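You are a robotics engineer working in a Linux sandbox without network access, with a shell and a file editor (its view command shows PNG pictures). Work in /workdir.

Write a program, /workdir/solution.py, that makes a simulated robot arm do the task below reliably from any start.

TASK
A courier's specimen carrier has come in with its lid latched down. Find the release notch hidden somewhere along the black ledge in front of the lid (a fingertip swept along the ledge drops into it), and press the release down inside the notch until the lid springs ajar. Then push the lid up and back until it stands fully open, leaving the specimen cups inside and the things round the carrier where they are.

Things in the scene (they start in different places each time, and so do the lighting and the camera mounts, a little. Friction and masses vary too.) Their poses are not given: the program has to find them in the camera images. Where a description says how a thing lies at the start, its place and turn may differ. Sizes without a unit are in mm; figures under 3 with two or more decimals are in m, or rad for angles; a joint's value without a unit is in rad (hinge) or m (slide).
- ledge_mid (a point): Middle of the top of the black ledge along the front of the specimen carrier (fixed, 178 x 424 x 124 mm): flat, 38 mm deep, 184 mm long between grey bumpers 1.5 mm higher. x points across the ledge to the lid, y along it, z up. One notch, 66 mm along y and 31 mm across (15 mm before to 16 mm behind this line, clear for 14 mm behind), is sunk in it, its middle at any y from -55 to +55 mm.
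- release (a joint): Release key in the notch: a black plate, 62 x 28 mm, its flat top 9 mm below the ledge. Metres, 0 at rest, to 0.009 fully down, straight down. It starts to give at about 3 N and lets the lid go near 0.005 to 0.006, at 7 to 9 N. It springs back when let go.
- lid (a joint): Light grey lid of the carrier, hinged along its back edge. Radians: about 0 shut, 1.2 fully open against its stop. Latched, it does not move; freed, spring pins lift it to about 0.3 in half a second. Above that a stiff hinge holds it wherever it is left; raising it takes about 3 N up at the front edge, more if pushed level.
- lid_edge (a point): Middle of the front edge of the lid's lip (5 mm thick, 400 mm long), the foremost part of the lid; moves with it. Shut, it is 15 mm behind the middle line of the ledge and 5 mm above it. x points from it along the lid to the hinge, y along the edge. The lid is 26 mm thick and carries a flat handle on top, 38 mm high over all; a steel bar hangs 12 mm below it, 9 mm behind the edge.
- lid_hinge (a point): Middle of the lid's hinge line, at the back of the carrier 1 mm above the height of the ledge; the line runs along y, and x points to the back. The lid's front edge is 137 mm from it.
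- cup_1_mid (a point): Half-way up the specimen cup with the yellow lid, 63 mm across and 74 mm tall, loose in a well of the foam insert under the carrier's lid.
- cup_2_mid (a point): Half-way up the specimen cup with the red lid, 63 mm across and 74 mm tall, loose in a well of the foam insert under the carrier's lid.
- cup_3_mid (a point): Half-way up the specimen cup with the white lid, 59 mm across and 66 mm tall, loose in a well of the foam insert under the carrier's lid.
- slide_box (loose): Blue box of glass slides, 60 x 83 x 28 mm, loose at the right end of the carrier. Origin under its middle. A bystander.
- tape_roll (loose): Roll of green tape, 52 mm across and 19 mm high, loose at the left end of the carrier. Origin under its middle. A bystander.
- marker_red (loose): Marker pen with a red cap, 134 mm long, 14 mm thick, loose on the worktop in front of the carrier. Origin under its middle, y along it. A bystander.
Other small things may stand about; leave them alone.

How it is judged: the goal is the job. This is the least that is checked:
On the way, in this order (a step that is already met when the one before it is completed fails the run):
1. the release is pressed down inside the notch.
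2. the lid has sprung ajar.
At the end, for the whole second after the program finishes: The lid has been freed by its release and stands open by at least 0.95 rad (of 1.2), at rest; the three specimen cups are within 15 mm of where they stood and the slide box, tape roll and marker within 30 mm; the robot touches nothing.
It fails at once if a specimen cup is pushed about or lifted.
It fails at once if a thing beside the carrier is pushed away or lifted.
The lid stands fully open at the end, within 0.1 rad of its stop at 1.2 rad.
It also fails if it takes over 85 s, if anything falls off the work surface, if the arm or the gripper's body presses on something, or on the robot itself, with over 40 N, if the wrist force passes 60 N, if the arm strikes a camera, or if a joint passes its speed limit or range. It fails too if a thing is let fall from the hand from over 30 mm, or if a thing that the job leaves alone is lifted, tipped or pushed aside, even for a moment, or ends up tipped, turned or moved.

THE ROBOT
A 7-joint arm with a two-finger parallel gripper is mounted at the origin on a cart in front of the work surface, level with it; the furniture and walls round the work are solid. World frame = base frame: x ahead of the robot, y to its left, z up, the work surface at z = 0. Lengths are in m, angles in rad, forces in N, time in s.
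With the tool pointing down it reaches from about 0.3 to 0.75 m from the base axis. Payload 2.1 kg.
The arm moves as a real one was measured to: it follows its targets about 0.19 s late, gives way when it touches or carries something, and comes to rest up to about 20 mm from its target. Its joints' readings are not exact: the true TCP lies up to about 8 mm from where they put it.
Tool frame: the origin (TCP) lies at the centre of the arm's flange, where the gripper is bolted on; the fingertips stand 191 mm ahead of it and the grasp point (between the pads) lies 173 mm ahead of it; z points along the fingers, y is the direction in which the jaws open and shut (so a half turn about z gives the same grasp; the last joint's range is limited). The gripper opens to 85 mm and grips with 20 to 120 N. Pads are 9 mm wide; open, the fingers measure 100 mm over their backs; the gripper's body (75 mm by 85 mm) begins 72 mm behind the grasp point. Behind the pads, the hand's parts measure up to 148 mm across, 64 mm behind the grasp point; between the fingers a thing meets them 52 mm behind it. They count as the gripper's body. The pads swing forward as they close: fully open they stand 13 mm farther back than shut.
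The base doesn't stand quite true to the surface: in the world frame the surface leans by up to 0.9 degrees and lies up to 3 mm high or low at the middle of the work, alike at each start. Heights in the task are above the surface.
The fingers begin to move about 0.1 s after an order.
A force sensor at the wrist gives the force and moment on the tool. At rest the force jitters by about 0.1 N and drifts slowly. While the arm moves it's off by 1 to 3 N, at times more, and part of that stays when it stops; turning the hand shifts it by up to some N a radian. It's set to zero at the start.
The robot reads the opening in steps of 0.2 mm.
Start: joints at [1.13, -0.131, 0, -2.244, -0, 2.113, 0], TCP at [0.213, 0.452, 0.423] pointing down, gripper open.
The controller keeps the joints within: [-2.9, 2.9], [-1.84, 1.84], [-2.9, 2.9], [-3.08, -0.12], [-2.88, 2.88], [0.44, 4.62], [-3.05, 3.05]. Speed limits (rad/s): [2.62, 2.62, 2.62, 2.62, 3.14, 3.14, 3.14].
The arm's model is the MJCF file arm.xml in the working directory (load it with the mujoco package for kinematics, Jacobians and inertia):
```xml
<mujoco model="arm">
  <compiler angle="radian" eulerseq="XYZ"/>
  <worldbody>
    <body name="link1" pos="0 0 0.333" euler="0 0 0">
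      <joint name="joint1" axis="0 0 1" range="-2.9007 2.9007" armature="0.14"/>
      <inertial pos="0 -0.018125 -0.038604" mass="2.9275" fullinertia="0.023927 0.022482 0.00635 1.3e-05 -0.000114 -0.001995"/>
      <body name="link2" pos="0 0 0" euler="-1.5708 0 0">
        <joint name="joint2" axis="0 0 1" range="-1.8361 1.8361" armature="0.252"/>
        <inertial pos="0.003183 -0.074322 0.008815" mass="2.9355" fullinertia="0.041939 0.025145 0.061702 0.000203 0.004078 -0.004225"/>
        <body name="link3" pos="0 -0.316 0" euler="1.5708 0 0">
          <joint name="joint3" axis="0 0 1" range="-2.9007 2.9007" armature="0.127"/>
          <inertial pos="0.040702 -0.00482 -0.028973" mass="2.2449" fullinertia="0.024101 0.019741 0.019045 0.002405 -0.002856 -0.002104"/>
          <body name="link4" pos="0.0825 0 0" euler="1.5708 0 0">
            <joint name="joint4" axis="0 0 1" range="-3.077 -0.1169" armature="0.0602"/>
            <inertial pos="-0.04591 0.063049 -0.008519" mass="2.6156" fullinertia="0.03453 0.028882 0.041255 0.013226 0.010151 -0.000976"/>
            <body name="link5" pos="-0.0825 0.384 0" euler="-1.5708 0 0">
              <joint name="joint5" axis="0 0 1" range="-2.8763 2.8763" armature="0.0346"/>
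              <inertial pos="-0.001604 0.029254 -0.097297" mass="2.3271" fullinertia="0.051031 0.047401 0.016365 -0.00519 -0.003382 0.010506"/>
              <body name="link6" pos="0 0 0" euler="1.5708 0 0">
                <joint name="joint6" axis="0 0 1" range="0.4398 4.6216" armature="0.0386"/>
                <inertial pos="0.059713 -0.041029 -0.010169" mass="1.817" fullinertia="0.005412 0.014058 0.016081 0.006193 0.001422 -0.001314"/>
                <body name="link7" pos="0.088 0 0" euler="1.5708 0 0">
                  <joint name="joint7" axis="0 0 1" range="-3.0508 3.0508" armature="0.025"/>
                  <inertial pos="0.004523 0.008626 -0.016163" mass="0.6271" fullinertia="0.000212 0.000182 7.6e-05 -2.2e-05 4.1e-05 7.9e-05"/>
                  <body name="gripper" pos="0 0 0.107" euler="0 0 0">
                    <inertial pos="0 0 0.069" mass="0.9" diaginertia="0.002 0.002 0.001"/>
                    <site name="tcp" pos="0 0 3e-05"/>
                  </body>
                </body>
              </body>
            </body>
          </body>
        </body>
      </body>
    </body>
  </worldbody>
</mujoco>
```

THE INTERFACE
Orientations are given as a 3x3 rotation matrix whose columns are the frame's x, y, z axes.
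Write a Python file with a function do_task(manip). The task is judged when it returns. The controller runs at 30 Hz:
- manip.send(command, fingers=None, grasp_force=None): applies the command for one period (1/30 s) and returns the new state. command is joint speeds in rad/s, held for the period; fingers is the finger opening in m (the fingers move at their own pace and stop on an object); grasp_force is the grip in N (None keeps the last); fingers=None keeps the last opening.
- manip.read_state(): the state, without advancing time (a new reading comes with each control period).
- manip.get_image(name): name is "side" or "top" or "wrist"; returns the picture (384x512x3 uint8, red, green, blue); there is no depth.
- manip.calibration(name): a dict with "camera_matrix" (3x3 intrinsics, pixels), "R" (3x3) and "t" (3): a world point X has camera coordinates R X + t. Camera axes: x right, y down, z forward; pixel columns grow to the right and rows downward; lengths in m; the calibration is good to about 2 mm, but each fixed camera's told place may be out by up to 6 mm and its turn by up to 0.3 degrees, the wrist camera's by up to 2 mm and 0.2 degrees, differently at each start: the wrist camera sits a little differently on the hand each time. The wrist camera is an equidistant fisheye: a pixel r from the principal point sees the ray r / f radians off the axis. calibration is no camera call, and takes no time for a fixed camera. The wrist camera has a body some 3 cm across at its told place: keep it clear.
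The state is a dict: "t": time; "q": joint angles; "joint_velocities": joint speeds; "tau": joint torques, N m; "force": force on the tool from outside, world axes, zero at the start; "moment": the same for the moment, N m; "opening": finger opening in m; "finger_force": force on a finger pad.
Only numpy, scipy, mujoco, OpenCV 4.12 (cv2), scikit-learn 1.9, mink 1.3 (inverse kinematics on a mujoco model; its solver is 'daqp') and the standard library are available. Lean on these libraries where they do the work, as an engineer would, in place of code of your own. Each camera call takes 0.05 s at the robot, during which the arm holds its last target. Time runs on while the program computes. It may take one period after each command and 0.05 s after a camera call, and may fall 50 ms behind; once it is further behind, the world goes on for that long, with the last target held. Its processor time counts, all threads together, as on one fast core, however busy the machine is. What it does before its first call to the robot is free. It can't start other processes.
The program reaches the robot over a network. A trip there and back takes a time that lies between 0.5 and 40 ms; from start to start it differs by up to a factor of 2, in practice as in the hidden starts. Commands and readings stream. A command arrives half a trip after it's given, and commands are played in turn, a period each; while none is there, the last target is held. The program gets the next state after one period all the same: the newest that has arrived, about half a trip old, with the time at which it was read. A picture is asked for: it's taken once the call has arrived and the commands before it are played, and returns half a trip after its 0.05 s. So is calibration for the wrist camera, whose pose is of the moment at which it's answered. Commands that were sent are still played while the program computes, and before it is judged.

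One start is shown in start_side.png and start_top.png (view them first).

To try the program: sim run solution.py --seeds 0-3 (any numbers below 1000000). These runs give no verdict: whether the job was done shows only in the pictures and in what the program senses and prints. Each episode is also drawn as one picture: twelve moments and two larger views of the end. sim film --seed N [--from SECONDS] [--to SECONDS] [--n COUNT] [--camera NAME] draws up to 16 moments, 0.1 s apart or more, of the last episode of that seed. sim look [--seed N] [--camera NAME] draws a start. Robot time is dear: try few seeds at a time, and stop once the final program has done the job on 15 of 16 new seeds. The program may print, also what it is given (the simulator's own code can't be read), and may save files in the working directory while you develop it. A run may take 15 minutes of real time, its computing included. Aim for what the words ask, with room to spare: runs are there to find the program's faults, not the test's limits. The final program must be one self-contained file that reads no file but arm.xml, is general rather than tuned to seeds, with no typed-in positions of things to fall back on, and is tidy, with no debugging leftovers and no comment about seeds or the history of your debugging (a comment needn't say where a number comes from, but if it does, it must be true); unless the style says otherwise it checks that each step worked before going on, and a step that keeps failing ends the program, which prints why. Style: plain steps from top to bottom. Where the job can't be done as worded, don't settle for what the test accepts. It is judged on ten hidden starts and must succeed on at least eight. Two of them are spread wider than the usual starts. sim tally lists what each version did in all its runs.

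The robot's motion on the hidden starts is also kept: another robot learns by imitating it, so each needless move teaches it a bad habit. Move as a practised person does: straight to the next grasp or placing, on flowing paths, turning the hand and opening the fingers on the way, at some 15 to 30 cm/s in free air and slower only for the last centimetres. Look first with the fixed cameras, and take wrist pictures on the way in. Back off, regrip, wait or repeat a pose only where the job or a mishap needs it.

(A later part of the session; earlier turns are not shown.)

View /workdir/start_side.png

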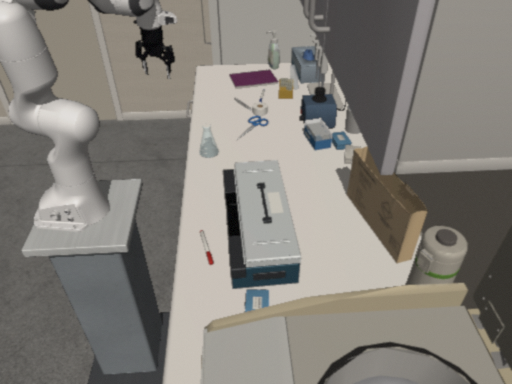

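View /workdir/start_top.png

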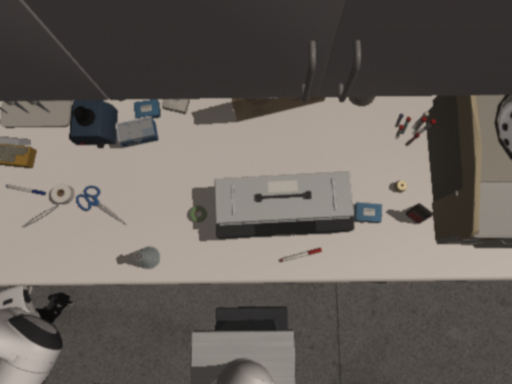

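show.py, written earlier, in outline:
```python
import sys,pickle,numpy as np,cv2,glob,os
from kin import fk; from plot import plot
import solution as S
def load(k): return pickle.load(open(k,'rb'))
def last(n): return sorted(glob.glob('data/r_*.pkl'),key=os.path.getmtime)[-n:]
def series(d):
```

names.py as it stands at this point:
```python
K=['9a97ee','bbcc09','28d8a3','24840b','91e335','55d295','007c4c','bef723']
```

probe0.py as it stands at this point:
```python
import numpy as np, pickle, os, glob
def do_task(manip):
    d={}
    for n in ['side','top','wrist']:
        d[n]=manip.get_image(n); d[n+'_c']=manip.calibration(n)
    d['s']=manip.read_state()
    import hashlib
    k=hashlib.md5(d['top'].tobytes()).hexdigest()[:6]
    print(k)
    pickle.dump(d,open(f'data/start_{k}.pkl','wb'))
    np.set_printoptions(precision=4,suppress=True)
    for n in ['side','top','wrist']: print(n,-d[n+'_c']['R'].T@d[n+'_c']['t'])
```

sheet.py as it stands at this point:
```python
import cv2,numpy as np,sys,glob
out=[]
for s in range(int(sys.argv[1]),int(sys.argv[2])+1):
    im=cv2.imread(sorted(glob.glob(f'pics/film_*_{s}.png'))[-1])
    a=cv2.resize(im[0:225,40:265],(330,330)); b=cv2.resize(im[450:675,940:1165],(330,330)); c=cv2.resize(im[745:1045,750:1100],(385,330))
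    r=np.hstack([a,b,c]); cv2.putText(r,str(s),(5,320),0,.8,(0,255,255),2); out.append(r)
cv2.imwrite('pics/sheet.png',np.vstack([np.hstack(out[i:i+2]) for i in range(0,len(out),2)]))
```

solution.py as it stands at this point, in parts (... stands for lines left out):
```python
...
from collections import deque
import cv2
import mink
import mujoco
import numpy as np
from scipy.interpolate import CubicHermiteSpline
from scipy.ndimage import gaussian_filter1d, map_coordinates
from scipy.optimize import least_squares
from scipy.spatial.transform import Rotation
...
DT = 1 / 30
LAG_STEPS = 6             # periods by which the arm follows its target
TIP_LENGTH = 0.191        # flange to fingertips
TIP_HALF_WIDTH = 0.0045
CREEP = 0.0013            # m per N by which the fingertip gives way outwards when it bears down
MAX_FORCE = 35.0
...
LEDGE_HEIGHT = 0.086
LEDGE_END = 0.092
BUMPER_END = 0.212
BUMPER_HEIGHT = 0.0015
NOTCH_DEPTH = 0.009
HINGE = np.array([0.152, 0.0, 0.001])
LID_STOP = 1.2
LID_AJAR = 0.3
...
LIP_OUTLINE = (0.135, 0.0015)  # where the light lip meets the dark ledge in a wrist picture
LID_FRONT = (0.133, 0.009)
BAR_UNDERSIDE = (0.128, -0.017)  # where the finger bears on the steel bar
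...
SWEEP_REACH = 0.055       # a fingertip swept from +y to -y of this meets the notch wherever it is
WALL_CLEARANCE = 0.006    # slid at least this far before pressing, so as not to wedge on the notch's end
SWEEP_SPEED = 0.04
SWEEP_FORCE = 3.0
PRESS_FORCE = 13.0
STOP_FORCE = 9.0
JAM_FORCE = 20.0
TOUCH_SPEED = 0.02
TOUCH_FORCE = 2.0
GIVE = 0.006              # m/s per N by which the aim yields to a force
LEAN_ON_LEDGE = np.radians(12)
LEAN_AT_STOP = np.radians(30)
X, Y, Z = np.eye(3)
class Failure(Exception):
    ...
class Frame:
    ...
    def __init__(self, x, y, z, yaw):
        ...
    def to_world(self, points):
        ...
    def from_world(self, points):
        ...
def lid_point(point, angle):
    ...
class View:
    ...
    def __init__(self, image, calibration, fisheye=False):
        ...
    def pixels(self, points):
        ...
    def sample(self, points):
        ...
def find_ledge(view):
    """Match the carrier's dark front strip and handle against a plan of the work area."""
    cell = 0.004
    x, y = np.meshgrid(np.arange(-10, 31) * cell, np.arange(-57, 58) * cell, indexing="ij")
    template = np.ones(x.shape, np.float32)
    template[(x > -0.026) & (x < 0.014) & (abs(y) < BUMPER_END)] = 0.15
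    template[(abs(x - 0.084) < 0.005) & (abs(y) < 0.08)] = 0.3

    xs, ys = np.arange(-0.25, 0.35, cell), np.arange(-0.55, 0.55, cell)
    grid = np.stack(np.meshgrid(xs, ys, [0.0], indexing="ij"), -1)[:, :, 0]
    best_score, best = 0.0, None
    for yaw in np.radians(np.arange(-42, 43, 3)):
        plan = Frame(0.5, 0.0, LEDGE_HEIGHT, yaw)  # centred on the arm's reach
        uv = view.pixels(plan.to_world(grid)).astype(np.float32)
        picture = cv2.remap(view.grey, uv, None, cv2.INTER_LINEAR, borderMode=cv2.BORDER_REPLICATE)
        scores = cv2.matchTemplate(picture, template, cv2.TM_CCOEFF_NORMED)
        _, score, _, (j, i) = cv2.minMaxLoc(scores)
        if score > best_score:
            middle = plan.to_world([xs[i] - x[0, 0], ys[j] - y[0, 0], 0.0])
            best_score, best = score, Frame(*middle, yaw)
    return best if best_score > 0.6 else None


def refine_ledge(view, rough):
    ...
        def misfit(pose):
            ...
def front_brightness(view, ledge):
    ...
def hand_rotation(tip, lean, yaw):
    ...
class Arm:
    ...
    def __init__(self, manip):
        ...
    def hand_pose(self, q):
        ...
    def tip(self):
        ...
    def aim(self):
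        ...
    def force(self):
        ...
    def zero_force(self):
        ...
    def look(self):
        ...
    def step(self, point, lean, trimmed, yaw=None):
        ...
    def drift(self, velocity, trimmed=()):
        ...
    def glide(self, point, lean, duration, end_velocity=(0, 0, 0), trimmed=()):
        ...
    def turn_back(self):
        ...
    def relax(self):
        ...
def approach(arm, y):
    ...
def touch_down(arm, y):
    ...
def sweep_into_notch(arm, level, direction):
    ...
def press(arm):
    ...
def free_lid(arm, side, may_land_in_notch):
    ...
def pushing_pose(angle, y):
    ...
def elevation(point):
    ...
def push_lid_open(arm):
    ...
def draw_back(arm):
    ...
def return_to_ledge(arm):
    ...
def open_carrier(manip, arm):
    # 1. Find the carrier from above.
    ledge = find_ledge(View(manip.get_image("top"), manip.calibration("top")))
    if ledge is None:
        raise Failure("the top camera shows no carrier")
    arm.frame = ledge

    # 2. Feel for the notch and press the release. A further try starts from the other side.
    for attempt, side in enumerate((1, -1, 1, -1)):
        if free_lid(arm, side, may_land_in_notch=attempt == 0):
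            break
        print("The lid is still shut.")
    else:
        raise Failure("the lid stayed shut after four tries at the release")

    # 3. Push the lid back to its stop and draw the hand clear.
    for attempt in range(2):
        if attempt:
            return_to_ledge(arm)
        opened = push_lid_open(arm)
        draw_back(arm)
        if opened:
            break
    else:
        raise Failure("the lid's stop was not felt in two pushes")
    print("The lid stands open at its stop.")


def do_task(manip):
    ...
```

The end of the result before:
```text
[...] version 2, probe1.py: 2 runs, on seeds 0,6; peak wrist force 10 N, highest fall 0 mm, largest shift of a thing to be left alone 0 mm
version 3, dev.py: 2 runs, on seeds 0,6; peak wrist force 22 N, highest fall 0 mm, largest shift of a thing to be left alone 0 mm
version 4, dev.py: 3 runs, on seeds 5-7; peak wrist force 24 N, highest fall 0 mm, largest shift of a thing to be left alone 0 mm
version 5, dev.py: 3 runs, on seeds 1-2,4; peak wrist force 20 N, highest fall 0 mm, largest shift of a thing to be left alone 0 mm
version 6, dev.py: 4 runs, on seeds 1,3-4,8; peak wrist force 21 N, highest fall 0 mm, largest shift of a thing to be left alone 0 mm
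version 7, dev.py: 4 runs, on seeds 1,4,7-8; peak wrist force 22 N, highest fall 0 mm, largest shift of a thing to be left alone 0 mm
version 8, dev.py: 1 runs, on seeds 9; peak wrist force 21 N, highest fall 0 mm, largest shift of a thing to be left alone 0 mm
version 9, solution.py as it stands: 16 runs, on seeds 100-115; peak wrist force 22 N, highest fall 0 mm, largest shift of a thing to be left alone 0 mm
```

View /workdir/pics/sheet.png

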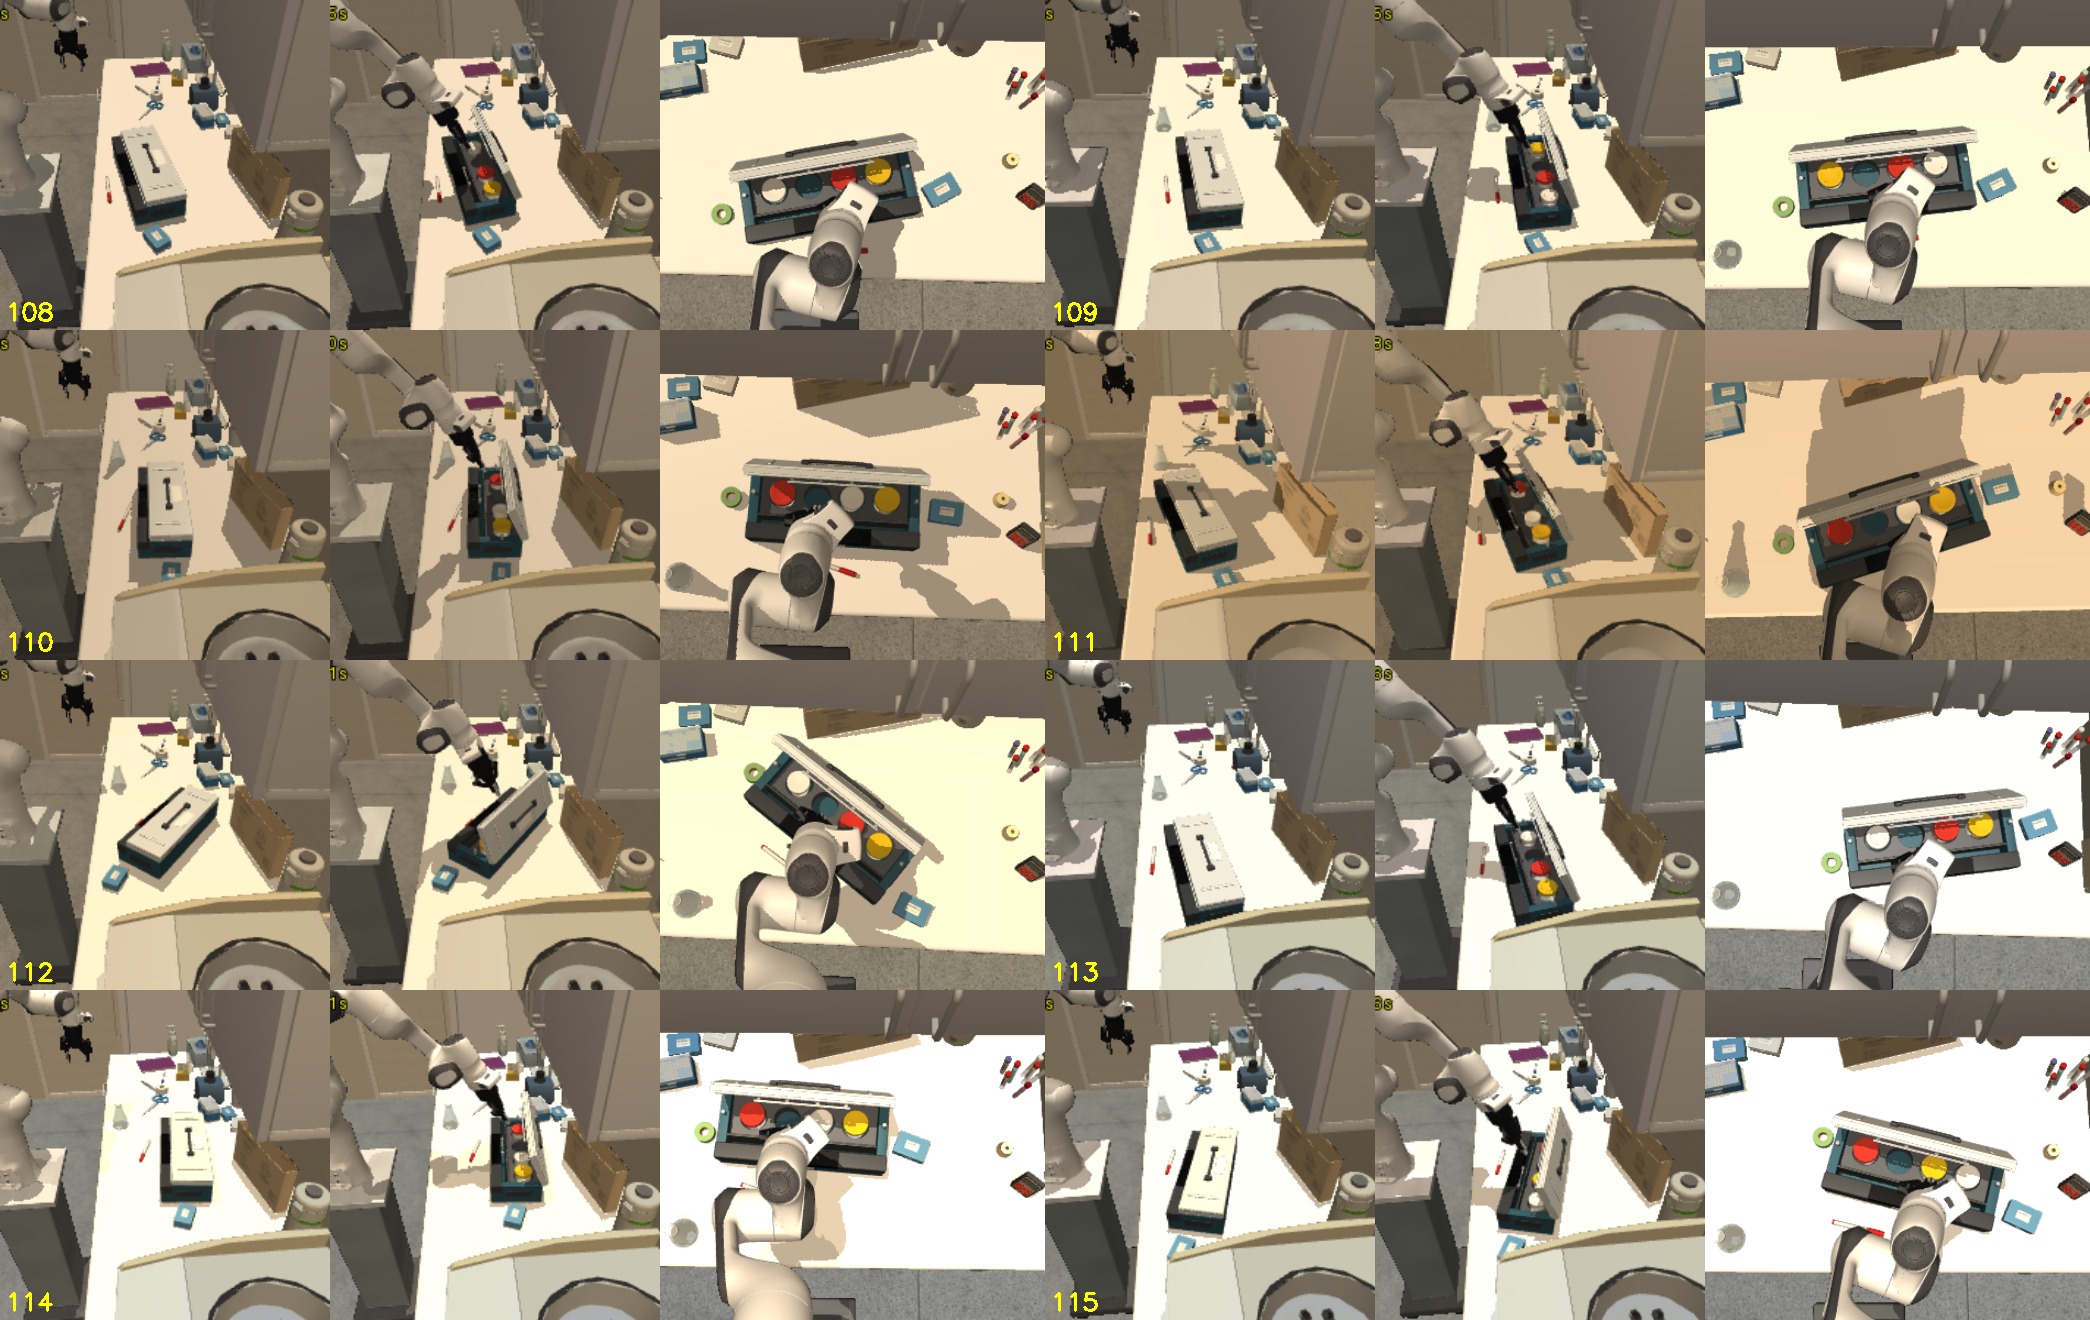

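```bash
cd /workdir; cp solution.py v9.py; sed -i 's/np.arange(-42, 43, 3)/np.arange(-66, 67, 3)/; s/xs, ys = np.arange(-0.25, 0.35, cell)/xs, ys = np.arange(-0.35, 0.45, cell)/' solution.py; diff v9.py solution.py
for s in $(seq 200 247); do p=$(sim look --seed $s --camera top | awk '{print $2}'); cp $p data/top_$s.png; done
python - <<'E'
from show import *
import v9,time
from names import K
for k in K:
    d=load(f'data/start_{k}.pkl'); t=time.process_time(); a=S.find_ledge(S.View(d['top'],d['top_c'])); t=time.process_time()-t; b=v9.find_ledge(S.View(d['top'],d['top_c'])); print(np.abs(a.origin-b.origin).max().round(5),a.yaw-b.yaw,round(t,2))
c=d['top_c']; out=[]
for s in range(200,248):
    im=cv2.imread(f'data/top_{s}.png'); v=S.View(np.ascontiguousarray(im[...,::-1]),c); f=S.find_ledge(v)
    print(s,f and (f.origin[:2].round(2).tolist(),round(np.degrees(f.yaw))),end='; ')
    if f: 
        uv=v.pixels(f.to_world([[0,-.212,0],[0,.212,0]])).astype(int); cv2.line(im,tuple(uv[0]),tuple(uv[1]),(0,0,255))
    im=im[100:300,140:400].copy(); cv2.putText(im,str(s),(3,15),0,.5,(0,0,255)); out.append(im)
cv2.imwrite('pics/sheet.png',np.vstack([np.hstack(out[i:i+8]) for i in range(0,48,8)]))
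E
```

View /workdir/pics/sheet.png

```text
115c115
<     xs, ys = np.arange(-0.25, 0.35, cell), np.arange(-0.55, 0.55, cell)
---
>     xs, ys = np.arange(-0.35, 0.45, cell), np.arange(-0.55, 0.55, cell)
118c118
<     for yaw in np.radians(np.arange(-42, 43, 3)):
---
>     for yaw in np.radians(np.arange(-66, 67, 3)):
0.0 0.0 0.36
0.0 0.0 0.32
0.0 0.0 0.41
0.0 0.0 0.42
0.0 0.0 0.33
0.0 0.0 0.42
0.0 0.0 0.39
0.0 0.0 0.37
200 ([0.53, 0.03], -6); 201 ([0.47, -0.1], 15); 202 ([0.49, -0.15], -3); 203 ([0.54, -0.1], -21); 204 ([0.5, 0.1], -15); 205 ([0.55, -0.13], -3); 206 ([0.49, -0.12], -15); 207 ([0.45, -0.02], -18); 208 ([0.56, -0.01], -12); 209 ([0.43, 0.02], -33); 210 ([0.55, -0.12], 18); 211 ([0.53, 0.02], 12); 212 ([0.48, -0.13], -18); 213 ([0.55, -0.09], 3); 214 ([0.43, -0.13], 3); 215 ([0.45, -0.07], 0); 216 ([0.46, -0.14], -15); 217 ([0.5, -0.01], 15); 218 ([0.44, -0.05], 27); 219 ([0.56, -0.13], 18); 220 ([0.42, -0.1], 18); 221 ([0.51, 0.0], 6); 222 ([0.47, -0.14], 3); 223 ([0.54, -0.09], 12); 224 ([0.47, -0.21], -3); 225 ([0.48, 0.01], 0); 226 ([0.51, -0.09], 3); 227 ([0.49, -0.17], 9); 228 ([0.53, 0.02], -15); 229 ([0.49, -0.03], 18); 230 ([0.57, -0.12], 36); 231 ([0.46, -0.02], -27); 232 ([0.5, -0.07], 3); 233 ([0.44, -0.12], 3); 234 ([0.53, -0.17], 9); 235 ([0.42, -0.17], -21); 236 ([0.41, -0.15], 3); 237 ([0.55, -0.05], 33); 238 ([0.51, -0.09], -15); 239 ([0.41, -0.16], -21); 240 ([0.56, -0.13], 24); 241 ([0.45, -0.11], -15); 242 ([0.57, -0.07], -30); 243 ([0.49, -0.06], 15); 244 ([0.54, -0.03], -12); 245 ([0.41, 0.05], -15); 246 ([0.5, -0.12], 30); 247 ([0.46, -0.07], 6);
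```

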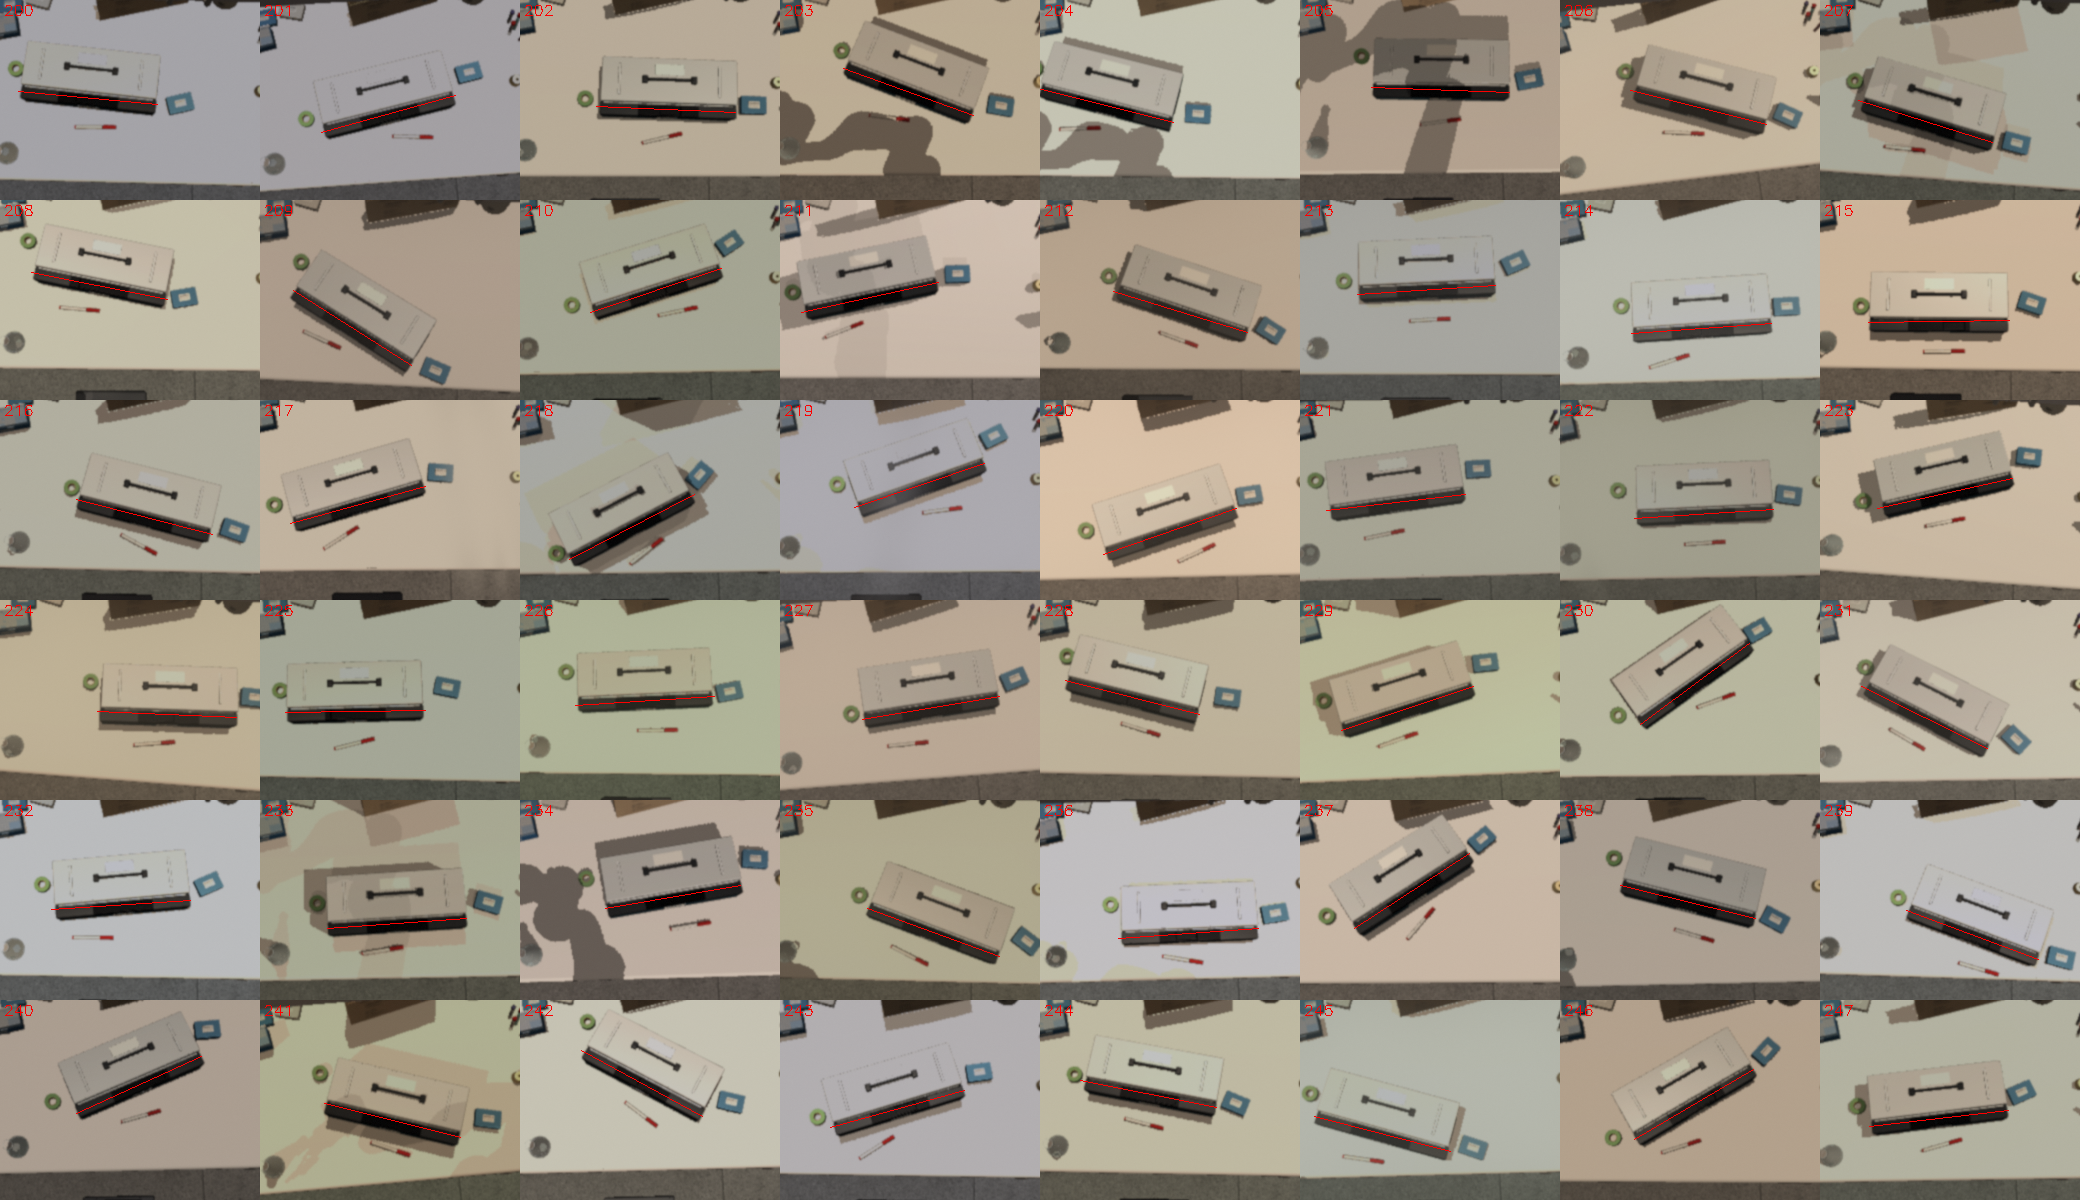

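```bash
cd /workdir; python - <<'E'
from show import *
import types
src=open('solution.py').read().replace("return best if best_score > 0.6 else None","return best_score")
m=types.ModuleType('m'); exec(src,m.__dict__)
c=load('data/start_bef723.pkl')['top_c']
print(sorted((round(m.find_ledge(m.View(np.ascontiguousarray(cv2.imread(f'data/top_{s}.png')[...,::-1]),c)),2),s) for s in range(200,248))[:6])
im=cv2.imread('data/top_215.png')[...,::-1].copy(); im[155:245,170:370]=im[150,250]; print('no carrier',m.find_ledge(m.View(im,c)))
E
```

```text
[(0.74, 205), (0.75, 244), (0.76, 224), (0.76, 237), (0.77, 206), (0.77, 213)]
no carrier 0.653812825679779
```

```bash
cd /workdir; python - <<'E'
from show import *
import types
src=open('solution.py').read().replace("return best if best_score > 0.6 else None","return best_score,best")
m=types.ModuleType('m'); exec(src,m.__dict__)
c=load('data/start_bef723.pkl')['top_c']; R=[]
for s in range(200,248):
    im=np.ascontiguousarray(cv2.imread(f'data/top_{s}.png')[...,::-1]); v=m.View(im,c); sc,f=m.find_ledge(v)
    uv=v.pixels(f.to_world([[-.06,-.24,0],[-.06,.24,0],[.17,.24,0],[.17,-.24,0]])).astype(np.int32)
    im2=im.copy(); cv2.fillPoly(im2,[uv],np.median(im[130:270,150:400].reshape(-1,3),0).tolist())
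    s2,g=m.find_ledge(m.View(im2,c)); R.append((round(sc-s2,2),s,round(sc,2),round(s2,2),g.origin[:2].round(2).tolist(),round(np.degrees(g.yaw))))
for r in sorted(R)[:8]: print(r)
E
```

```text
(0.07, 237, 0.76, 0.68, [0.26, -0.08], 0)
(0.08, 205, 0.74, 0.67, [0.29, 0.21], 0)
(0.08, 244, 0.75, 0.68, [0.28, -0.1], -3)
(0.09, 206, 0.77, 0.68, [0.27, -0.17], 6)
(0.09, 213, 0.77, 0.67, [0.28, -0.06], 0)
(0.09, 224, 0.76, 0.67, [0.26, -0.15], -6)
(0.1, 228, 0.77, 0.67, [0.28, -0.06], -3)
(0.12, 219, 0.8, 0.68, [0.29, -0.25], 0)
```

```bash
cd /workdir; python - <<'E'
from show import *
import types
from names import K
c=load('data/start_bef723.pkl')['top_c']
for lo in (-14,-18):
    src=open('solution.py').read().replace("return best if best_score > 0.6 else None","return best_score,best").replace("np.arange(-10, 31)",f"np.arange({lo}, 31)")
    m=types.ModuleType('m'); exec(src,m.__dict__); R=[];D=[]
    for s in range(200,248):
        im=np.ascontiguousarray(cv2.imread(f'data/top_{s}.png')[...,::-1]); v=m.View(im,c); sc,f=m.find_ledge(v); f0=S.find_ledge(v)
        D.append(np.r_[f.origin-f0.origin,f.yaw-f0.yaw])
        uv=v.pixels(f.to_world([[-.06,-.24,0],[-.06,.24,0],[.17,.24,0],[.17,-.24,0]])).astype(np.int32)
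        im2=im.copy(); cv2.fillPoly(im2,[uv],np.median(im[130:270,150:400].reshape(-1,3),0).tolist())
        R.append((sc,m.find_ledge(m.View(im2,c))[0]))
    R=np.array(R); print(lo,'min true',R[:,0].min(),'max false',R[:,1].max(),'min gap',(R[:,0]-R[:,1]).min(),np.abs(D).max(0))
E
```

```text
-14 min true 0.7285101413726807 max false 0.6911712884902954 min gap 0.1542331576347351 [0.004      0.00217856 0.         0.        ]
-18 min true 0.7358882427215576 max false 0.6928141117095947 min gap 0.15287309885025024 [0.004      0.00380423 0.         0.        ]
```

```bash
cd /workdir; sed -i 's/np.arange(-10, 31)/np.arange(-14, 31)/' solution.py; sim run solution.py --seeds 230,205,239,209,246,219,224,242 | grep -v -e drawn -e printed
sed -i 's/for s in range(int(sys.argv\[1\]),int(sys.argv\[2\])+1)/for s in sys.argv[1].split(",")/' sheet.py; python sheet.py 230,205,239,209,246,219,224,242
```

View /workdir/pics/sheet.png

```text
seed 230: ran (12.88 s, 0.3 s of it while the program computed)
  peaks (forces smoothed over 0.04 s; joint_speed as a share of its limit): {'wrist_N': 19.44, 'joint_speed': 0.27}
    In the notch, +46 mm along the ledge.
    The lid came to a stand at about 1.19 rad.
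    The lid stands open at its stop.
seed 205: ran (13.65 s, 0.25 s of it while the program computed)
  peaks (forces smoothed over 0.04 s; joint_speed as a share of its limit): {'wrist_N': 18.94, 'joint_speed': 0.27}
    In the notch, -32 mm along the ledge.
    The lid came to a stand at about 1.22 rad.
    The lid stands open at its stop.
seed 239: ran (13.61 s, 0.3 s of it while the program computed)
  peaks (forces smoothed over 0.04 s; joint_speed as a share of its limit): {'wrist_N': 20.35, 'joint_speed': 0.3}
    In the notch, -26 mm along the ledge.
    The lid came to a stand at about 1.19 rad.
    The lid stands open at its stop.
seed 209: ran (11.91 s, 0.41 s of it while the program computed)
  peaks (forces smoothed over 0.04 s; joint_speed as a share of its limit): {'wrist_N': 20.51, 'joint_speed': 0.24}
    In the notch, +40 mm along the ledge.
    The lid came to a stand at about 1.20 rad.
    The lid stands open at its stop.
seed 246: ran (13.94 s, 0.12 s of it while the program computed)
  peaks (forces smoothed over 0.04 s; joint_speed as a share of its limit): {'wrist_N': 18.4, 'joint_speed': 0.27}
    In the notch, -30 mm along the ledge.
    The lid came to a stand at about 1.21 rad.
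    The lid stands open at its stop.
seed 219: ran (12.51 s, 0.18 s of it while the program computed)
  peaks (forces smoothed over 0.04 s; joint_speed as a share of its limit): {'wrist_N': 16.1, 'joint_speed': 0.27}
    In the notch, +46 mm along the ledge.
    The lid came to a stand at about 1.21 rad.
    The lid stands open at its stop.
seed 224: ran (12.39 s, 0.13 s of it while the program computed)
  peaks (forces smoothed over 0.04 s; joint_speed as a share of its limit): {'wrist_N': 19.09, 'joint_speed': 0.3}
    In the notch, +18 mm along the ledge.
    The lid came to a stand at about 1.20 rad.
    The lid stands open at its stop.
seed 242: ran (13.42 s, 0.14 s of it while the program computed)
  peaks (forces smoothed over 0.04 s; joint_speed as a share of its limit): {'wrist_N': 19.26, 'joint_speed': 0.24}
    In the notch, -14 mm along the ledge.
    The lid came to a stand at about 1.21 rad.
    The lid stands open at its stop.
8 run
```

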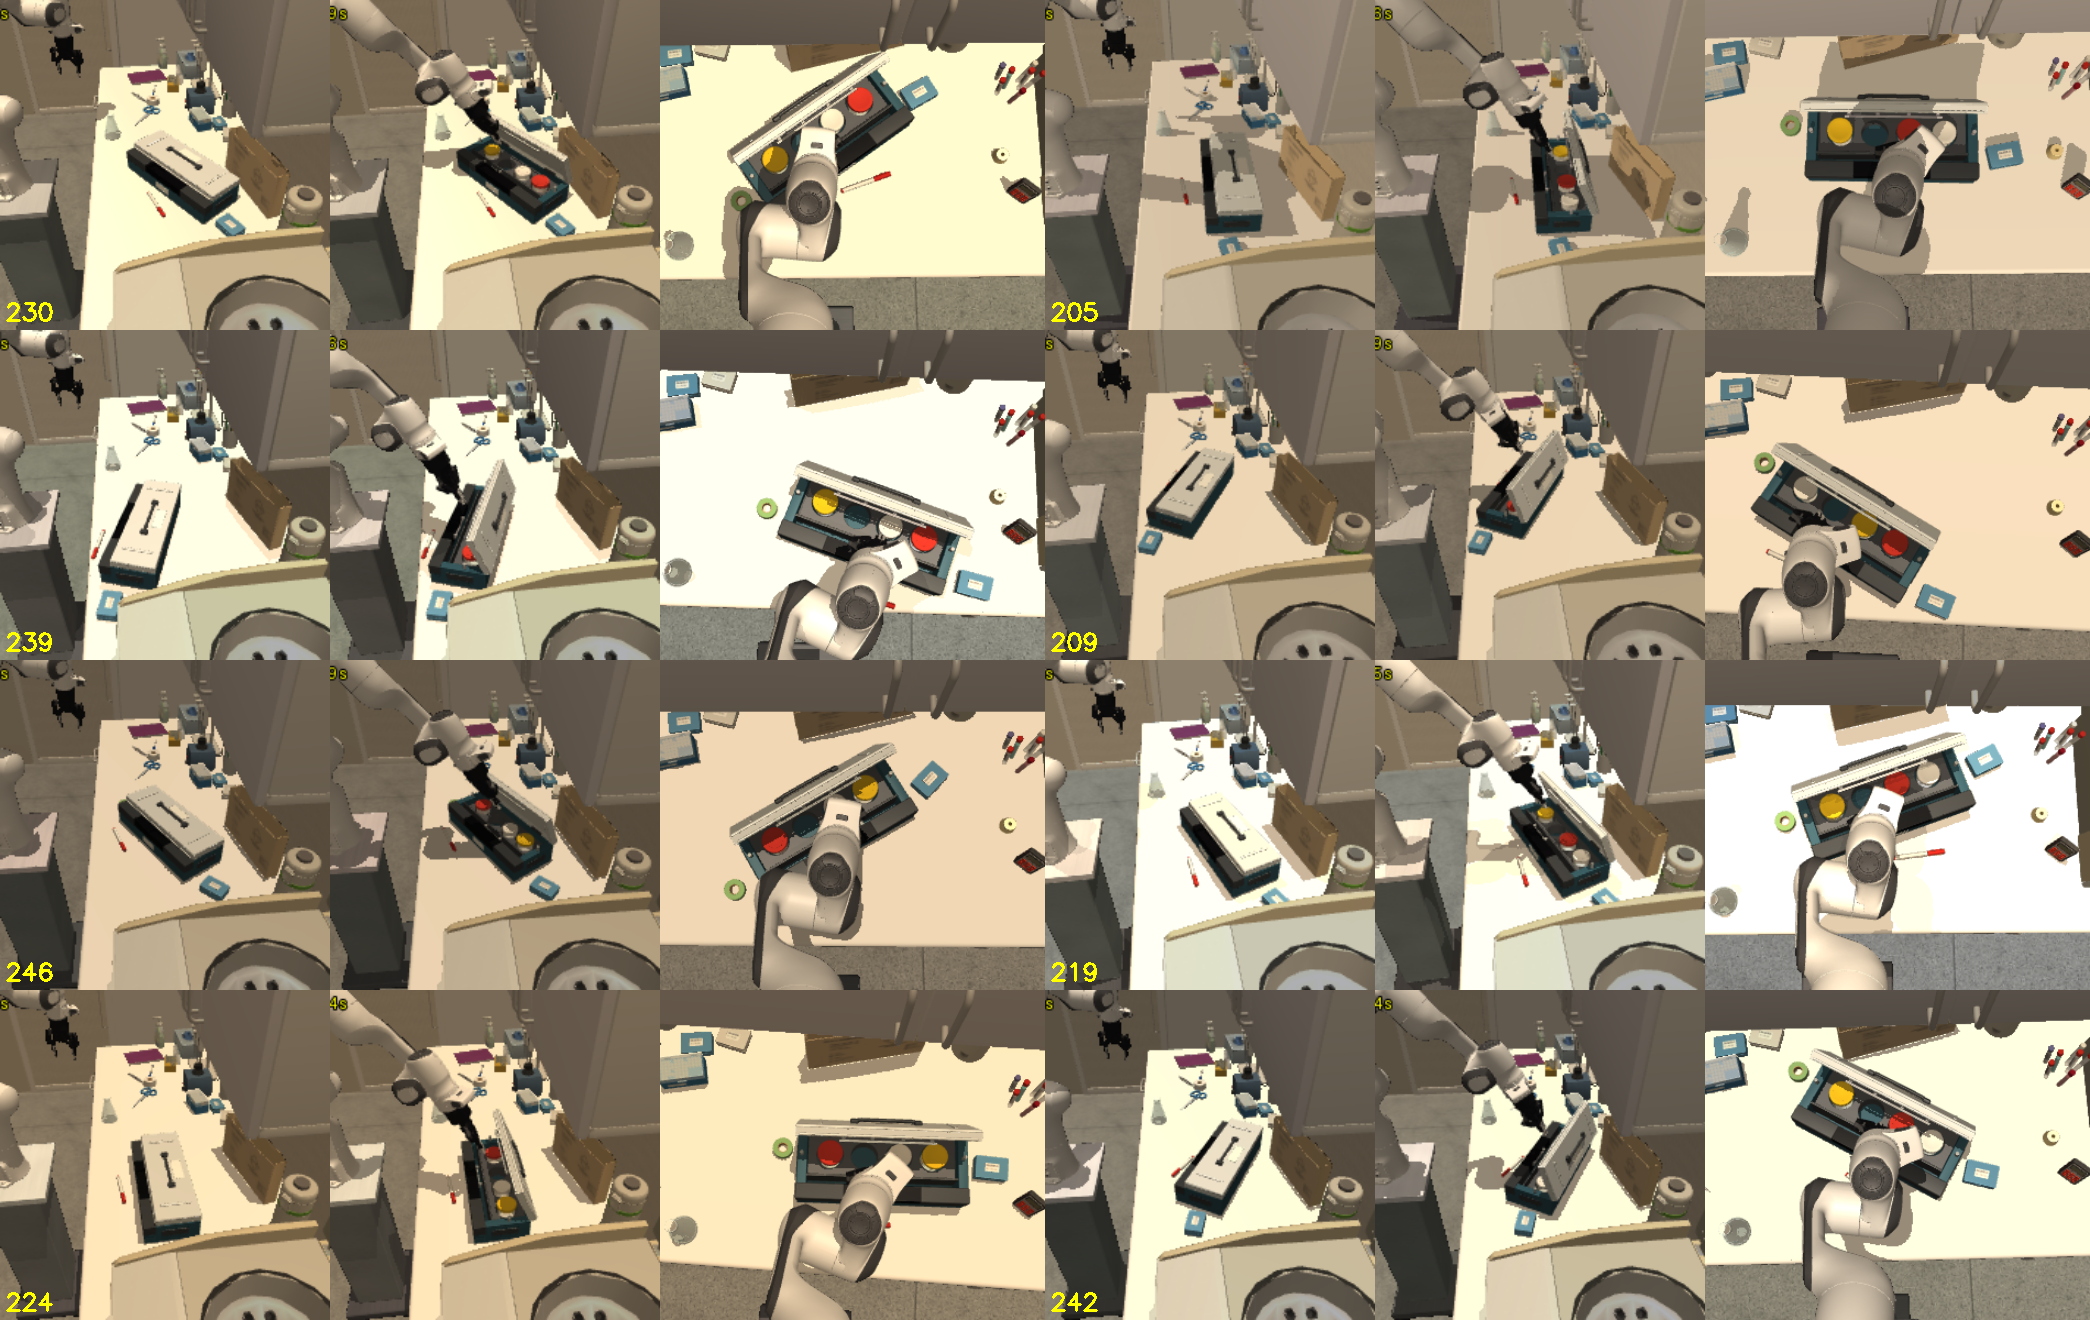

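```bash
cd /workdir; sim run solution.py --seeds 300-307 | grep -v -e drawn -e printed; python sheet.py 300,301,302,303,304,305,306,307; sim tally | tail -2; mkdir -p dev; mv probe*.py dev.py v9.py rec_tail.py kin.py names.py plot.py vis0.py show.py ang.py endpics.py polar.py lidang.py summ.py sheet.py data dev/; ls
```

View /workdir/pics/sheet.png

```text
seed 300: ran (12.23 s, 0.13 s of it while the program computed)
  peaks (forces smoothed over 0.04 s; joint_speed as a share of its limit): {'wrist_N': 19.55, 'joint_speed': 0.27}
    In the notch, +49 mm along the ledge.
    The lid came to a stand at about 1.21 rad.
    The lid stands open at its stop.
seed 301: ran (11.86 s, 0.16 s of it while the program computed)
  peaks (forces smoothed over 0.04 s; joint_speed as a share of its limit): {'wrist_N': 22.16, 'joint_speed': 0.28}
    In the notch, +48 mm along the ledge.
    The lid came to a stand at about 1.21 rad.
    The lid stands open at its stop.
seed 302: ran (13.29 s, 0.23 s of it while the program computed)
  peaks (forces smoothed over 0.04 s; joint_speed as a share of its limit): {'wrist_N': 19.58, 'joint_speed': 0.23}
    In the notch, -22 mm along the ledge.
    The lid came to a stand at about 1.19 rad.
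    The lid stands open at its stop.
seed 303: ran (13.42 s, 0.16 s of it while the program computed)
  peaks (forces smoothed over 0.04 s; joint_speed as a share of its limit): {'wrist_N': 19.33, 'joint_speed': 0.25}
    In the notch, -40 mm along the ledge.
    The lid came to a stand at about 1.21 rad.
    The lid stands open at its stop.
seed 304: ran (12.23 s, 0.1 s of it while the program computed)
  peaks (forces smoothed over 0.04 s; joint_speed as a share of its limit): {'wrist_N': 19.4, 'joint_speed': 0.24}
    In the notch, +48 mm along the ledge.
    The lid came to a stand at about 1.22 rad.
    The lid stands open at its stop.
seed 305: ran (11.9 s, 0.1 s of it while the program computed)
  peaks (forces smoothed over 0.04 s; joint_speed as a share of its limit): {'wrist_N': 19.28, 'joint_speed': 0.23}
    In the notch, +17 mm along the ledge.
    The lid came to a stand at about 1.21 rad.
    The lid stands open at its stop.
seed 306: ran (12.15 s, 0.1 s of it while the program computed)
  peaks (forces smoothed over 0.04 s; joint_speed as a share of its limit): {'wrist_N': 20.33, 'joint_speed': 0.27}
    In the notch, +48 mm along the ledge.
    The lid came to a stand at about 1.21 rad.
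    The lid stands open at its stop.
seed 307: ran (13.2 s, 0.17 s of it while the program computed)
  peaks (forces smoothed over 0.04 s; joint_speed as a share of its limit): {'wrist_N': 19.19, 'joint_speed': 0.26}
    In the notch, -37 mm along the ledge.
    The lid came to a stand at about 1.21 rad.
    The lid stands open at its stop.
8 run
version 9, solution.py: 16 runs, on seeds 100-115; peak wrist force 22 N, highest fall 0 mm, largest shift of a thing to be left alone 0 mm
version 10, solution.py as it stands: 16 runs, on seeds 205,209,219,224,230,239,242,246,300-307; peak wrist force 22 N, highest fall 0 mm, largest shift of a thing to be left alone 0 mm
arm.xml
dev
pics
solution.py
start_side.png
start_top.png
```

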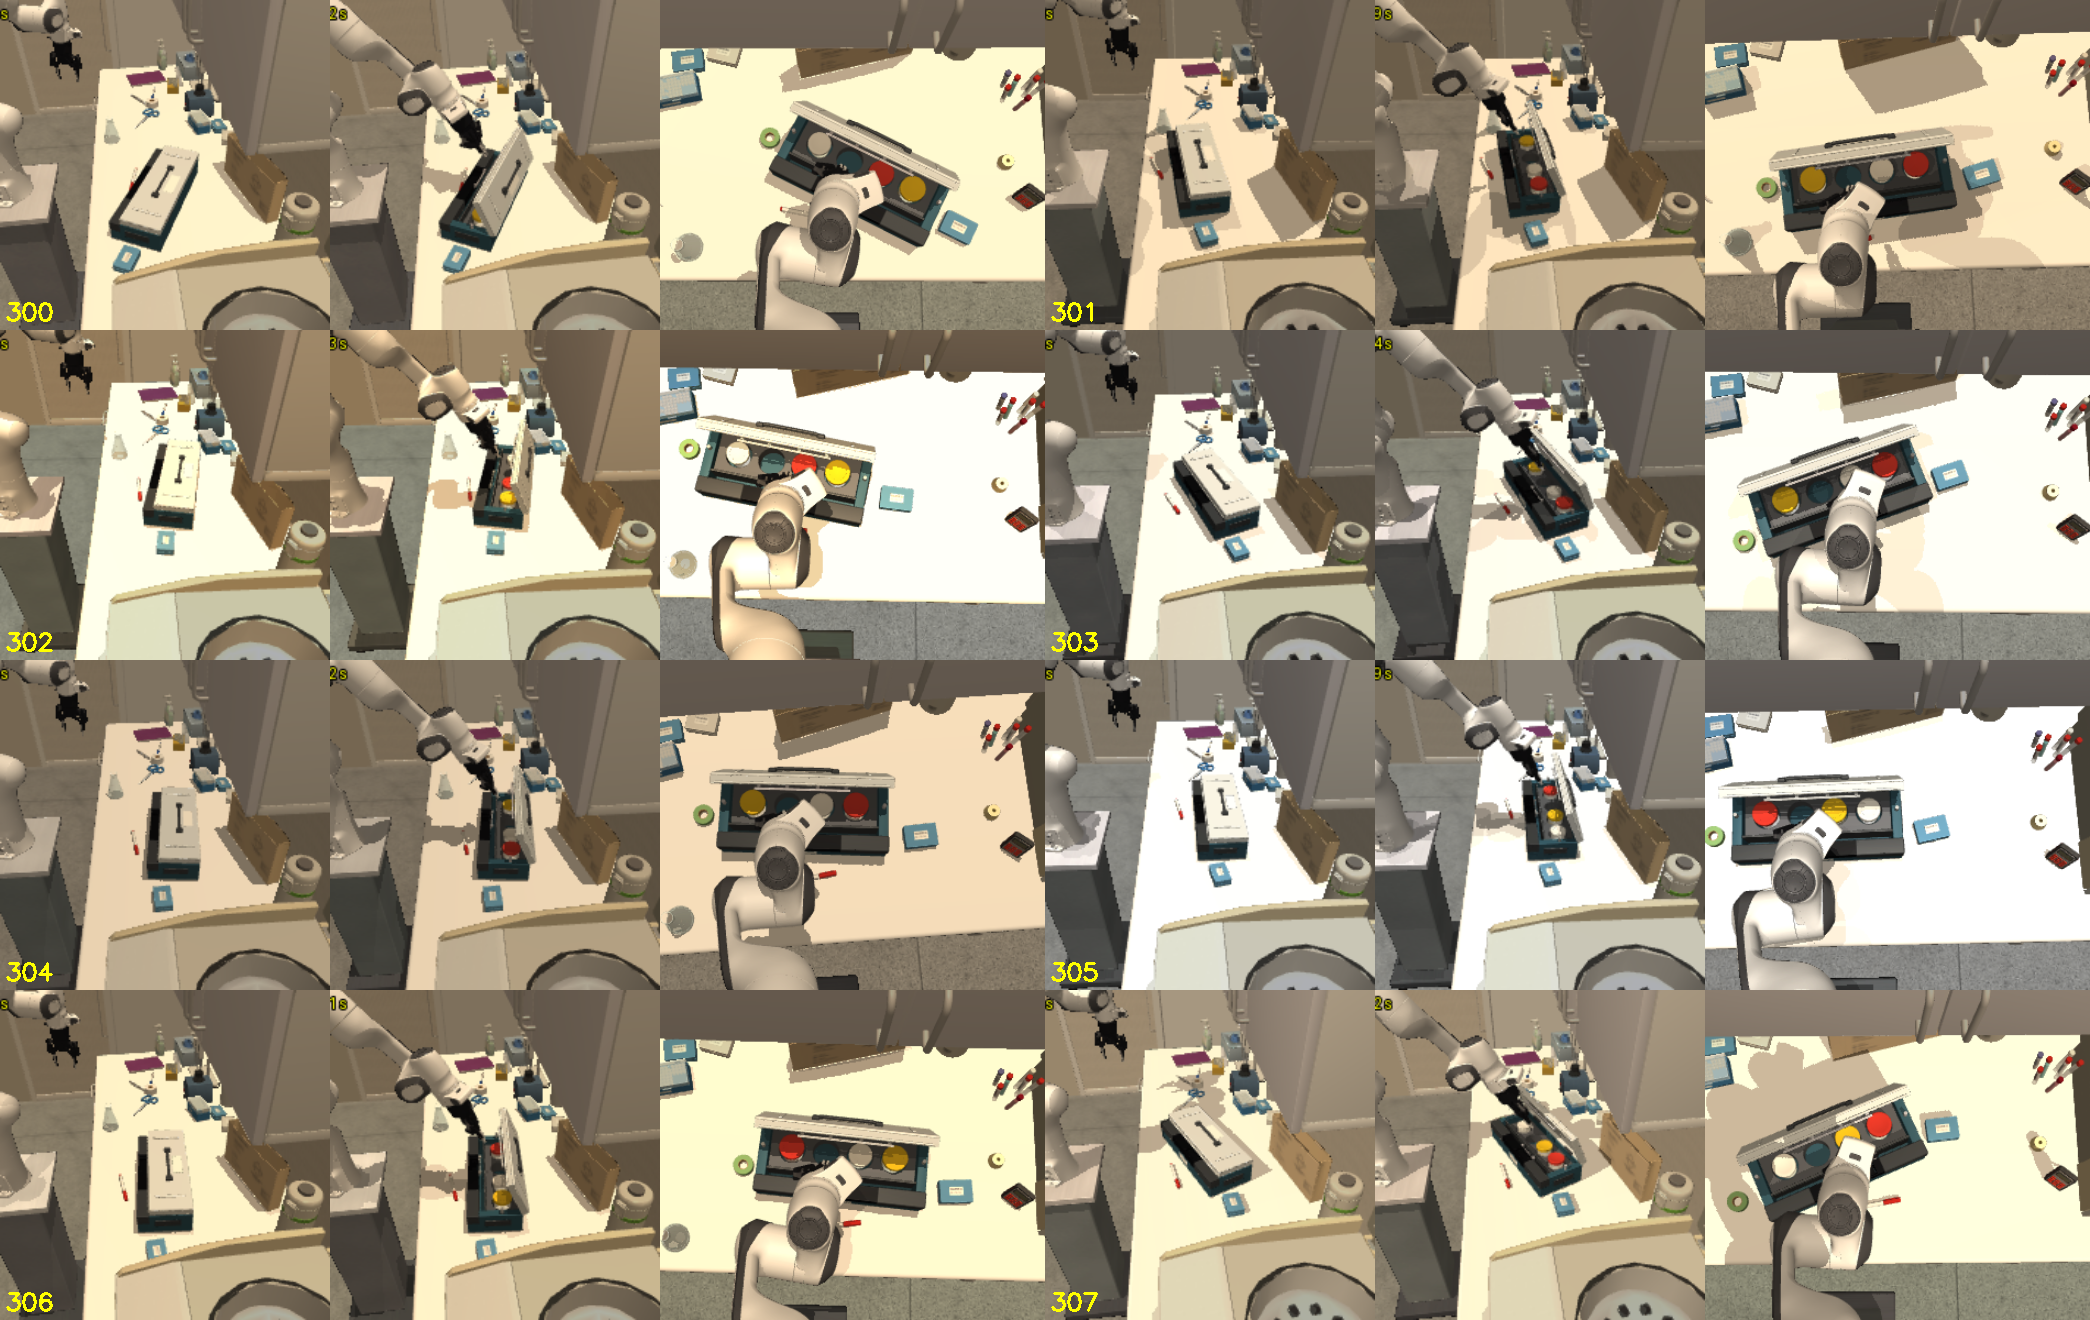

